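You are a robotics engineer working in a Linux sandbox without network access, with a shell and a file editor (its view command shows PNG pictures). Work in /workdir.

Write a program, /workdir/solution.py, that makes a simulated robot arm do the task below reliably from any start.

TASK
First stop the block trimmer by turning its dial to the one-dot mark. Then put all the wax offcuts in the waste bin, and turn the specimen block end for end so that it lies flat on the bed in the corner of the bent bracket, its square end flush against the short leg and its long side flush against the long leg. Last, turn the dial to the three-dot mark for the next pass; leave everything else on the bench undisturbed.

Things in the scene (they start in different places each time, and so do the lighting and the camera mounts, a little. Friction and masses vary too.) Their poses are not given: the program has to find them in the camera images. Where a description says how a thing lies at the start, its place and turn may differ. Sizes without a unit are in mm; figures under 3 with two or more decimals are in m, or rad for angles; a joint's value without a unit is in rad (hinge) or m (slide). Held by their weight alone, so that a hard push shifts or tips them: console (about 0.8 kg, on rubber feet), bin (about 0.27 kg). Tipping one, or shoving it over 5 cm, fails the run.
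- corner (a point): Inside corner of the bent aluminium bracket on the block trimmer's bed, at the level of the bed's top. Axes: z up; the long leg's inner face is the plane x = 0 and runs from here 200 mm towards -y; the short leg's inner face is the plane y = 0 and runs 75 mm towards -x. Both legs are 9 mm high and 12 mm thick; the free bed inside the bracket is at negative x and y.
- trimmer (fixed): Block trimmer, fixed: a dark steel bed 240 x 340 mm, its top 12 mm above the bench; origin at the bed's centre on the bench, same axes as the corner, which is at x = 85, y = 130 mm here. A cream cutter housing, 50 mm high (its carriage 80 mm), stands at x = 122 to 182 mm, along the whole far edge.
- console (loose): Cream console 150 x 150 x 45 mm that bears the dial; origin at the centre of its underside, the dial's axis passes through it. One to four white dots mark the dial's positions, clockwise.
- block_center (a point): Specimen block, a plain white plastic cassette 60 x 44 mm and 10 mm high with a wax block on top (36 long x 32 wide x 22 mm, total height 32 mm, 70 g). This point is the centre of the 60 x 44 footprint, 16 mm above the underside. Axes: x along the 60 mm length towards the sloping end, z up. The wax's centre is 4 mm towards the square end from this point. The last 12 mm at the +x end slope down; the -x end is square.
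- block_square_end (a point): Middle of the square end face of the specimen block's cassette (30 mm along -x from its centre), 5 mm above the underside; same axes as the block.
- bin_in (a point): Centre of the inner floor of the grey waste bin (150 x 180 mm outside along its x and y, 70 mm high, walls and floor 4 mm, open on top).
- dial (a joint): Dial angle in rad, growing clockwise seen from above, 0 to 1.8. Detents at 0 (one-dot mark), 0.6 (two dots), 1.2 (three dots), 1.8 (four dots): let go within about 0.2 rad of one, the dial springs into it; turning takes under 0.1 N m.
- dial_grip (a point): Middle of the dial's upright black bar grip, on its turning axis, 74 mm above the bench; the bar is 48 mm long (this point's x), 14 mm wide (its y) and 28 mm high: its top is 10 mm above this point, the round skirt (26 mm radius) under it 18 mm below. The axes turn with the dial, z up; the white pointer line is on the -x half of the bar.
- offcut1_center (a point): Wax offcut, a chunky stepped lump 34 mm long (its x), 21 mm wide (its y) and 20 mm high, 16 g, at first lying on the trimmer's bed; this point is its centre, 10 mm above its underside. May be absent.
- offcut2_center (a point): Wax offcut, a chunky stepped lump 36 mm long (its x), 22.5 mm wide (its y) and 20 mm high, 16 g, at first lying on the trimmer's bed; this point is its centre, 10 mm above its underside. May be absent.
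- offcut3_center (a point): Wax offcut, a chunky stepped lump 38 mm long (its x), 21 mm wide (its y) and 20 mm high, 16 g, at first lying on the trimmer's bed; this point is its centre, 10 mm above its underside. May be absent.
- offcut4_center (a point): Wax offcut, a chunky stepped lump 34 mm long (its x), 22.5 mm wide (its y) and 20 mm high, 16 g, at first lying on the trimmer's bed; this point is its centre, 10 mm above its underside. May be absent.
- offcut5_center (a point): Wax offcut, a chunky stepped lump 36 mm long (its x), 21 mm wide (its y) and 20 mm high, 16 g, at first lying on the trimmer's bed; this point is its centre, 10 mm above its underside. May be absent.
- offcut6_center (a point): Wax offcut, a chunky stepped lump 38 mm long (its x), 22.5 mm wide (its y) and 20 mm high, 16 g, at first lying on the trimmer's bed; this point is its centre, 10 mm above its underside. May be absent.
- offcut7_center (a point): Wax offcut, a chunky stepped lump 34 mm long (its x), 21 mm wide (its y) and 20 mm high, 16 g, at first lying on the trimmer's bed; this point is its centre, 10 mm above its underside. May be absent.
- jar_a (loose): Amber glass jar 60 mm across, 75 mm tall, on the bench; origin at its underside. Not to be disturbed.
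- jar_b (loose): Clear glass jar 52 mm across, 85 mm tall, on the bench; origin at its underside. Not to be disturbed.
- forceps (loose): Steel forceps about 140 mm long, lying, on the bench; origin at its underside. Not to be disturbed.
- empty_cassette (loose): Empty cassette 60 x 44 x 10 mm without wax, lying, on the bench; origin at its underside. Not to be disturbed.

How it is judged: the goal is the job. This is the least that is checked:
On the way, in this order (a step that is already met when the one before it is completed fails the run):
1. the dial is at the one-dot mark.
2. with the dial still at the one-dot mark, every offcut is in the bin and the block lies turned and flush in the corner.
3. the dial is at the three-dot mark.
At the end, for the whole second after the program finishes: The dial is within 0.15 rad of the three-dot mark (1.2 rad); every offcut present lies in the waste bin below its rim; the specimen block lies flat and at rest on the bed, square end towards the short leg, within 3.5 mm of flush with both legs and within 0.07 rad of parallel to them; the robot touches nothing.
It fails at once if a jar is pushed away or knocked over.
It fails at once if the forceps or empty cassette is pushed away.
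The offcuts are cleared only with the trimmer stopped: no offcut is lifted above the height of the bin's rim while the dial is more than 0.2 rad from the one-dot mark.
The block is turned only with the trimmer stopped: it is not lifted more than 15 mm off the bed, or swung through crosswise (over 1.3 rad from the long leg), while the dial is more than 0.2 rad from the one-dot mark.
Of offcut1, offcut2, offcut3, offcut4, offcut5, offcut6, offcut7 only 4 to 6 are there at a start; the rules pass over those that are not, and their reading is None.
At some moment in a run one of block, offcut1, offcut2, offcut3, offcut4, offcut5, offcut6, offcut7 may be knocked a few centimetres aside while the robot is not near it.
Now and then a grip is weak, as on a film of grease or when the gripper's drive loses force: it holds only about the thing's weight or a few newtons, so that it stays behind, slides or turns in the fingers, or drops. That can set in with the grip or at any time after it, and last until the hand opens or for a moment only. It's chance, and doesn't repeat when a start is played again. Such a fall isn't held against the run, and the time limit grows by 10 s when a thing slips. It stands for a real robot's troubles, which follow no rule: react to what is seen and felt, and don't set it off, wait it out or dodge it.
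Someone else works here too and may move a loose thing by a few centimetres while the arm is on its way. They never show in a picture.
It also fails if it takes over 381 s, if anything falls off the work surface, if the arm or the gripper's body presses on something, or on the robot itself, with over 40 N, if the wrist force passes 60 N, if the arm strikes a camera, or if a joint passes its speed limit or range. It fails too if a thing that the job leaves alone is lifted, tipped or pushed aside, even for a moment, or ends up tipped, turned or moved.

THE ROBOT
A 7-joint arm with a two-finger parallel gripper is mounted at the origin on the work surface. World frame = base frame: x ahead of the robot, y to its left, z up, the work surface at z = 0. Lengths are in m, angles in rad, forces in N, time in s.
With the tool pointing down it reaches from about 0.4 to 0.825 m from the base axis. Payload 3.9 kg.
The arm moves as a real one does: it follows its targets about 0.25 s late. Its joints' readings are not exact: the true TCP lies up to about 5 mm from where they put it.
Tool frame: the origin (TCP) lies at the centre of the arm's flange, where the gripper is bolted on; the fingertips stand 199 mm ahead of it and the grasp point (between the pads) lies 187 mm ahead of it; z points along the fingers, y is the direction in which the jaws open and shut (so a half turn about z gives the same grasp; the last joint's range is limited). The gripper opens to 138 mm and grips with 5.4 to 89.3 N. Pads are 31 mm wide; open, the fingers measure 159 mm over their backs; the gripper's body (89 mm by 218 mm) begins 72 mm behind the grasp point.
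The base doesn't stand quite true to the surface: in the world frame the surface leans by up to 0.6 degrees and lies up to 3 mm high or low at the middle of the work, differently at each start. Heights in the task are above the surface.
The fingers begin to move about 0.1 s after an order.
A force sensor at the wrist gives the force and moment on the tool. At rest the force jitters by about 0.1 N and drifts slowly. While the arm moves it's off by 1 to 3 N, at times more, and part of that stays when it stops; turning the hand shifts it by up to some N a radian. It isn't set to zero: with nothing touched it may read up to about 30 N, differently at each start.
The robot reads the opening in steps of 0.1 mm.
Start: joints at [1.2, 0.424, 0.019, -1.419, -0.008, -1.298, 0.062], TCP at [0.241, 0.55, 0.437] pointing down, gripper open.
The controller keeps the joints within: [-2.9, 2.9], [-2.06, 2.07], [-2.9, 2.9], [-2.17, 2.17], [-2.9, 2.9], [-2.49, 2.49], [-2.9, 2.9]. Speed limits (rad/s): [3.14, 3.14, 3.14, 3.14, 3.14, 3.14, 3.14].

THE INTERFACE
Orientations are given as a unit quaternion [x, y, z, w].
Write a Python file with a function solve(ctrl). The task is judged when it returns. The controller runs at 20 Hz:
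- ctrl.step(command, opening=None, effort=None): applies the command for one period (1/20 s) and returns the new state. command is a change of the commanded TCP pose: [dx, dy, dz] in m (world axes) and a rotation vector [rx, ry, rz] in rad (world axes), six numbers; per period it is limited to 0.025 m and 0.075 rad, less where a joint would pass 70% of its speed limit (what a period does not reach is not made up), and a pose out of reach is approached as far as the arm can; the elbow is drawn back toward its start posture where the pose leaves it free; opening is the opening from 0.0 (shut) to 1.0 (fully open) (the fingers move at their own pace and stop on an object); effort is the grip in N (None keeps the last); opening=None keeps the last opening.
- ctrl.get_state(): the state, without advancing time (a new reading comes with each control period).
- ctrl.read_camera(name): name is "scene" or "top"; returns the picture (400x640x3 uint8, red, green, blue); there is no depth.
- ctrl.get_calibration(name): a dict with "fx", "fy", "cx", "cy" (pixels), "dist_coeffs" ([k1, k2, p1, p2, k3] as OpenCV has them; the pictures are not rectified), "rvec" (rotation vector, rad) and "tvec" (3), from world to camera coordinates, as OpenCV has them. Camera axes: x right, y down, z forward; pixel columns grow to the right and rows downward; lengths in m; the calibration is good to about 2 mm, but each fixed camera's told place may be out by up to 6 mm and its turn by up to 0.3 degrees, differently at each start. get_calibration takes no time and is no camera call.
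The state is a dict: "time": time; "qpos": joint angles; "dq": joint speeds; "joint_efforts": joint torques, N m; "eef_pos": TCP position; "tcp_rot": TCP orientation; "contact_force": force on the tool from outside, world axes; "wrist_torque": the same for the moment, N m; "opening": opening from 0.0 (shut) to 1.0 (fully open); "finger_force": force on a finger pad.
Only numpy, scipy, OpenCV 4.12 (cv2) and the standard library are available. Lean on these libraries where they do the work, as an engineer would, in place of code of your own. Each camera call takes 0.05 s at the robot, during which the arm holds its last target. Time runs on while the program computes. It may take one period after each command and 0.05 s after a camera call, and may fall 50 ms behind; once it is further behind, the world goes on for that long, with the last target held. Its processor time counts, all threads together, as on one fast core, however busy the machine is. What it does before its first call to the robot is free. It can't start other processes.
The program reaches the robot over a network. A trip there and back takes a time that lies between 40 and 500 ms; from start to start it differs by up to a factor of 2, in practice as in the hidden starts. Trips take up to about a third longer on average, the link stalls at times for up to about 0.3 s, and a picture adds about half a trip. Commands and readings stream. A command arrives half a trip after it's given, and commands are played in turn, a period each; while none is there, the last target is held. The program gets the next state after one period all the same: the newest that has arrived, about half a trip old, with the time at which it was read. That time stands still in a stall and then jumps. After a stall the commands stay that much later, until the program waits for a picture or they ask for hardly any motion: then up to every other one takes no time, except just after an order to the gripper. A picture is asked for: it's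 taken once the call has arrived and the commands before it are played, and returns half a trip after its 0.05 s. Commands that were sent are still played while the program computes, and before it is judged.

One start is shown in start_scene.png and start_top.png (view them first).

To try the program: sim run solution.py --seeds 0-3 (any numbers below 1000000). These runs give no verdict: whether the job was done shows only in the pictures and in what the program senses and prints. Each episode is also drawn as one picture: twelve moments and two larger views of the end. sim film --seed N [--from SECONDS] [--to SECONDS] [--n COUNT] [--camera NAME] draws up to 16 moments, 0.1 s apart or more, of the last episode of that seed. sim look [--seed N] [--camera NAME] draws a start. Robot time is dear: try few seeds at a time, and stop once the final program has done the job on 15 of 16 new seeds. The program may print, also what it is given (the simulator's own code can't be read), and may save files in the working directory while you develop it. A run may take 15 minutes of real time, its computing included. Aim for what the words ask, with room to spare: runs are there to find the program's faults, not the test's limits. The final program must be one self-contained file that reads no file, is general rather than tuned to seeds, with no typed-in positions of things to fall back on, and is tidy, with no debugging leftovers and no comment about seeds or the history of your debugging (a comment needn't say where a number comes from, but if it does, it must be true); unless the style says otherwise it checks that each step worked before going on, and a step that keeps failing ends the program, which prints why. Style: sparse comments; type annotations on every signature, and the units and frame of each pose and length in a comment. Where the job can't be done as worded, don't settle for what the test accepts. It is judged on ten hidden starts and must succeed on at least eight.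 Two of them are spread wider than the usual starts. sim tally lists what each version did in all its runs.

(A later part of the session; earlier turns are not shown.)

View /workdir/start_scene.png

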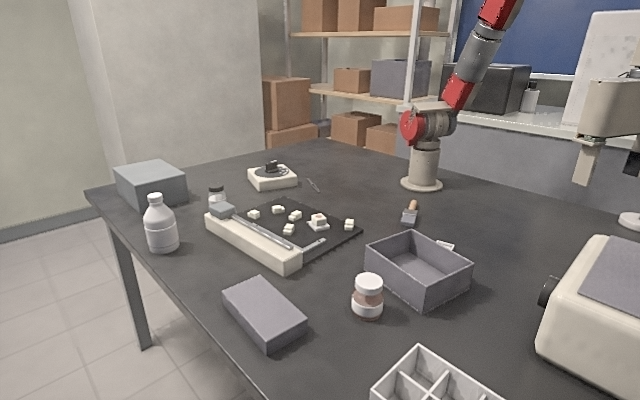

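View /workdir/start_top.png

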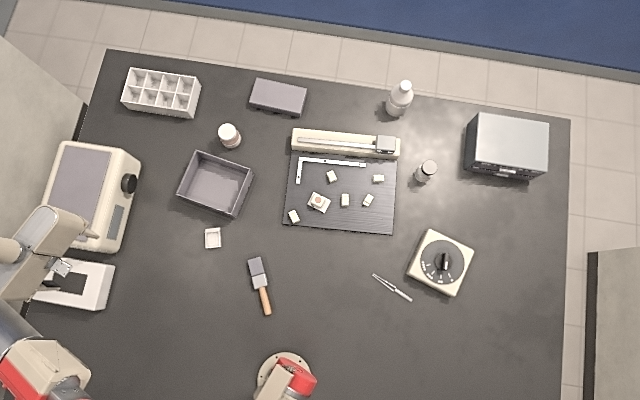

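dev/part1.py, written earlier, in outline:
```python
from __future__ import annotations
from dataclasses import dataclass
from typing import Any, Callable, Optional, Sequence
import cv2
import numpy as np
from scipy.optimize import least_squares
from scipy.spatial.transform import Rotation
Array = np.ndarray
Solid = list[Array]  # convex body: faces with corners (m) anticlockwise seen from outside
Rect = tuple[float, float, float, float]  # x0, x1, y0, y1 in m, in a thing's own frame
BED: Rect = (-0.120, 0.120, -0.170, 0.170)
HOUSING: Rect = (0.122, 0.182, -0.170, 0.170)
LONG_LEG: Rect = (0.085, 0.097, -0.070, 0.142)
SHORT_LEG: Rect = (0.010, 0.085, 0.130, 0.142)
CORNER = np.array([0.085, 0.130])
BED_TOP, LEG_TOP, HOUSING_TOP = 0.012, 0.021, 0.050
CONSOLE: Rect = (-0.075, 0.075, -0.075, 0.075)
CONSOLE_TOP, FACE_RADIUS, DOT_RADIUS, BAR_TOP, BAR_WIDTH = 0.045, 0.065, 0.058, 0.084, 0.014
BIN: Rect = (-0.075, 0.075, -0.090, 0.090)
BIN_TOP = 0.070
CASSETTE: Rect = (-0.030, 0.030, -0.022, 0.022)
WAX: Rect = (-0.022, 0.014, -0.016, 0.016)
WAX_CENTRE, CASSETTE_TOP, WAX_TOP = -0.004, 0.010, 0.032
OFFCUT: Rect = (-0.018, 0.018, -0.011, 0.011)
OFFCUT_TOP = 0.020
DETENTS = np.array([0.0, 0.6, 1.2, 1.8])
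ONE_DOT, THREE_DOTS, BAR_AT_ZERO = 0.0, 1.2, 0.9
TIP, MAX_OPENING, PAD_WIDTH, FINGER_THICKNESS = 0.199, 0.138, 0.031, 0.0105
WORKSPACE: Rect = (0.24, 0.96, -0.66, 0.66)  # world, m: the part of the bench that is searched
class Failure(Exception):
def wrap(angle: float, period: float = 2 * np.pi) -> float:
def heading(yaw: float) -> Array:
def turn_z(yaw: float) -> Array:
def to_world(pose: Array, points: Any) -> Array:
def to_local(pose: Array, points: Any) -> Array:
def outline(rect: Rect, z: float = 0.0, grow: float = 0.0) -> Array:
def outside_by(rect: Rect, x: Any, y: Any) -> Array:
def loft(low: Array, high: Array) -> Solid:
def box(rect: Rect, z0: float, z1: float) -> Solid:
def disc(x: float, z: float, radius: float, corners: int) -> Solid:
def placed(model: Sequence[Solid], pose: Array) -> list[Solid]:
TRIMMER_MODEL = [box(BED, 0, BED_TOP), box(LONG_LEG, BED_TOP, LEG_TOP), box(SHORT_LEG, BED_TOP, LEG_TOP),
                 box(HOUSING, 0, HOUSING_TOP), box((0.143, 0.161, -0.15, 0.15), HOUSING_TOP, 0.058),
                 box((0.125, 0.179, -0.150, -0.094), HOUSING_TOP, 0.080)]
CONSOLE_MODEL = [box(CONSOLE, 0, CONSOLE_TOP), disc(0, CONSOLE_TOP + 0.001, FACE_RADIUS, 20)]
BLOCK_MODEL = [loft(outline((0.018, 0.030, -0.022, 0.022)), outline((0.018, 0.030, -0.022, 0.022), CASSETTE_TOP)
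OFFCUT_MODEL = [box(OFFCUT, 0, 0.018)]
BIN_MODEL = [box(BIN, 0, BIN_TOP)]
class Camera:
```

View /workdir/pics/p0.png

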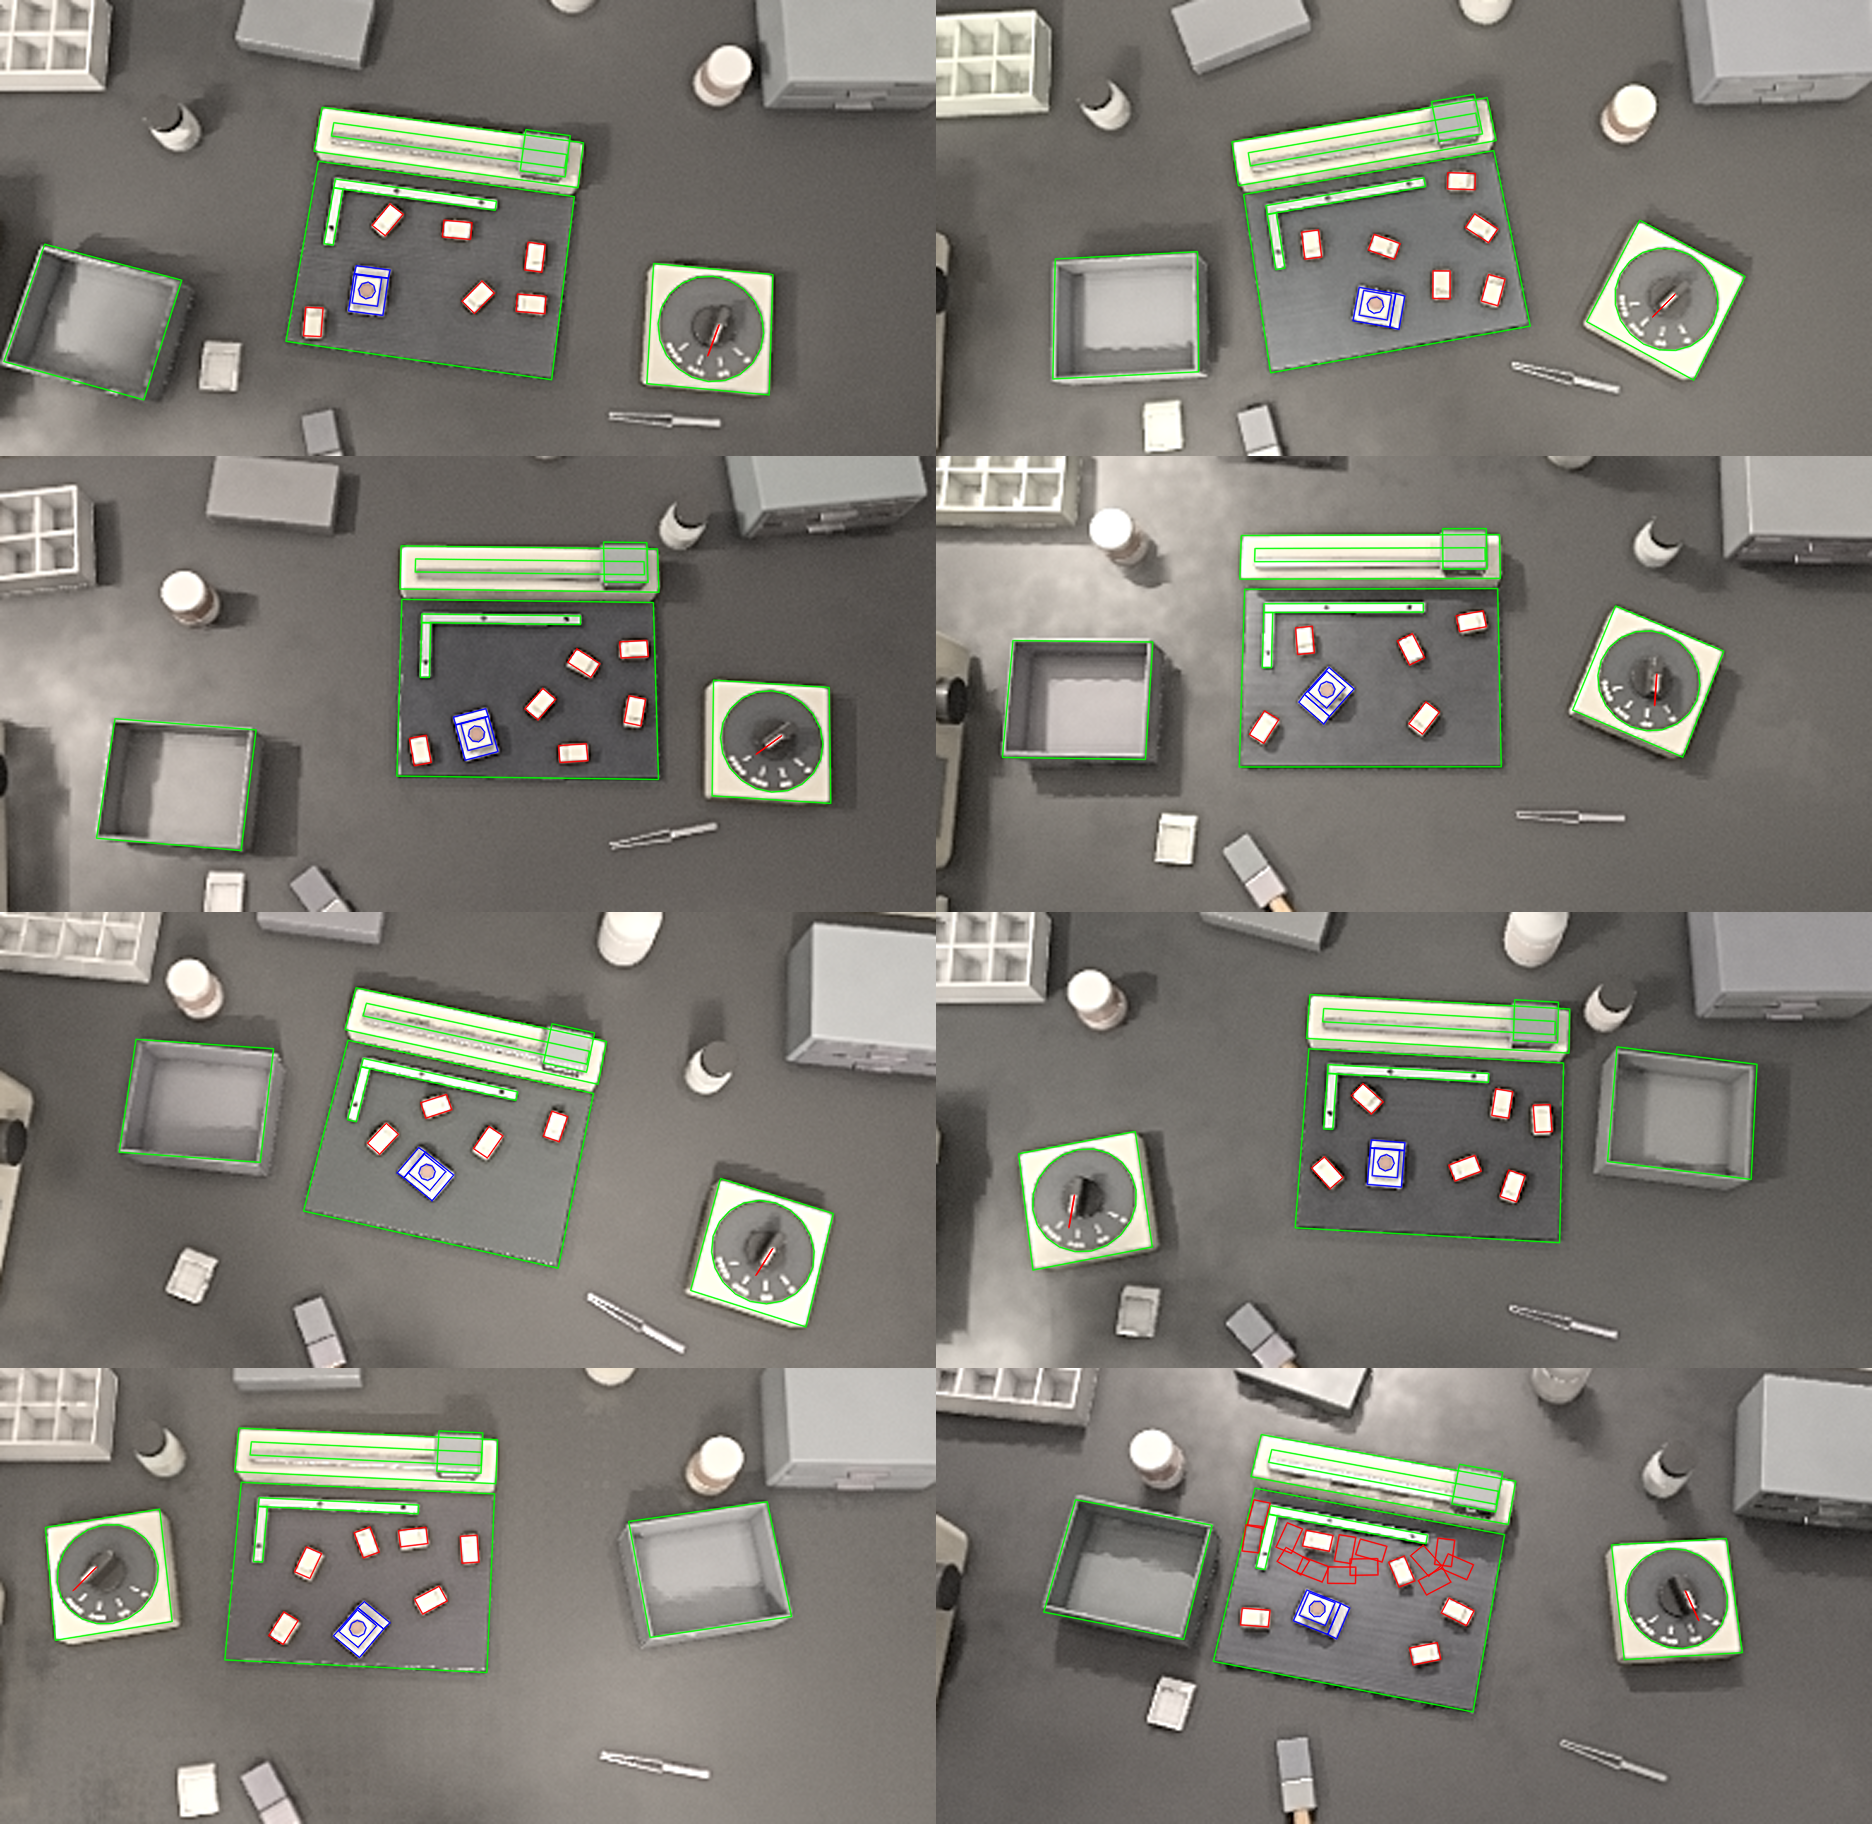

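```bash
cd /workdir; cat > dev/shape.py <<'E'
import sys,pickle,time;sys.path.insert(0,'dev')
from part1 import *
np.set_printoptions(precision=1,suppress=True,linewidth=200)
cv2.setNumThreads(1)
def tm(p): return TRIMMER_MODEL[:4]+[box(tuple(p[:4]),.05,p[4]),box(tuple(p[5:9]),.05,.08)]
A=[];B=[];C=[]
for s in range(0,12):
    d=pickle.load(open(f'data/s{s}.pkl','rb'));top=View(Camera(d['cal_top']),d['top'][0].astype('f4'));sc=View(Camera(d['cal_scene']),d['scene'][0].astype('f4'))
    tr=find_trimmer(top);t2=fit_pose([sc],TRIMMER_MODEL,tr,6)
    P=[Patch(top,placed(TRIMMER_MODEL,tr)),Patch(sc,placed(TRIMMER_MODEL,t2))]
    class W:
        def __init__(s,p,i):s.p=p;s.i=i;s.weights=p.weights
        def error(s,x):s.p.weights=s.weights;return s.p.error(x[s.i])
    q=fit([W(P[0],0),W(P[1],1)],lambda p:[placed(tm(p[8:]),p[:4]),placed(tm(p[8:]),p[4:8])],np.r_[tr,t2,.14,.158,-.15,.15,.058,.124,.176,-.15,-.094],[.003,.003,0,.02]*2+[.003]*9)
    A.append(q[8:]);print(s,q[8:]*1e3,(q[4:8]-q[:4])*1e3)
    co=find_console(top,0)
    def cm(p): return [box((-p[0],p[0])*2,0,.045),disc(0,p[1],p[2],20)]
    q=fit([Patch(top,placed(CONSOLE_MODEL,co))],lambda p:placed(cm(p[4:]),p[:4]),np.r_[co,.075,.046,.065],[.003,.003,0,.02,.002,.003,.002])
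    B.append(q[4:])
    bl=find_block(top,tr)
    def bm(p): return BLOCK_MODEL[:3]+[disc(p[0],.032,p[1],8)]
    q=fit([Patch(top,placed(BLOCK_MODEL,bl))],lambda p:placed(bm(p[4:]),p[:4]),np.r_[bl,-.004,.01],[.003,.003,0,.02,.002,.002]);C.append(q[4:])
for a in(A,B,C):print(np.median(a,0)*1e3,np.std(a,0)*1e3)
E
OMP_NUM_THREADS=1 OPENBLAS_NUM_THREADS=1 python3 dev/shape.py | grep -v block
```

View /workdir/pics/p1.png

```text
0 [ 136.1  162.7 -168.7  151.8   31.8  124.1  175.1 -153.1  -90.8] [-13.1  -8.3   0.    4. ]
1 [ 133.8  152.5 -160.1  150.    55.4  124.7  174.1 -145.5  -86.5] [17.  -0.8  0.   0.9]
2 [ 129.8  149.5 -167.5  150.    57.9  123.2  175.1 -152.7  -90.4] [-0.2 -0.9  0.  30.2]
3 [ 145.   172.7  -72.   164.9   71.5  125.4  176.1 -148.7  -91.5] [-1.4  3.1  0.  -7.7]
4 [ 137.5  154.4 -154.2  151.2   57.7  124.4  174.2 -150.9  -91.3] [ 0.9 -2.9  0.   4.2]
5 [ 134.6  153.1 -166.7  150.    58.3  123.7  173.9 -150.5  -91.1] [ 6.6 -2.9  0.  12. ]
6 [ 141.7  154.  -150.9  153.5   56.   125.   174.1 -149.7  -88.9] [5.2 0.3 0.  5.9]
7 [ 140.1  171.3  -71.4  164.5   72.5  125.9  175.  -149.5  -89.5] [-7.8 -0.8  0.   9.4]
8 [ 144.1  154.1 -149.8  154.9   55.4  125.6  174.4 -146.7  -89.5] [ 5.2  5.9  0.  -1.5]
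9 [ 133.5  151.3 -167.8  149.8   55.5  124.3  175.  -148.2  -87.2] [-0.9  5.   0.   1.9]
10 [ 133.4  150.1 -160.8  151.7   61.9  123.7  173.7 -148.6  -86.2] [ 1.8 -3.   0.  13. ]
11 [ 145.6  152.6 -149.2  160.4   58.6  124.5  173.8 -148.8  -88.6] [10.8  3.7  0.  -1.8]
[ 136.8  153.5 -157.1  151.8   57.8  124.5  174.3 -149.2  -89.5] [ 5.   7.6 33.5  5.4  9.6  0.8  0.7  2.1  1.8]
[73.7 47.7 66.1] [0.3 1.6 0.3]
[-3.7 10.2] [0.5 0.2]
```

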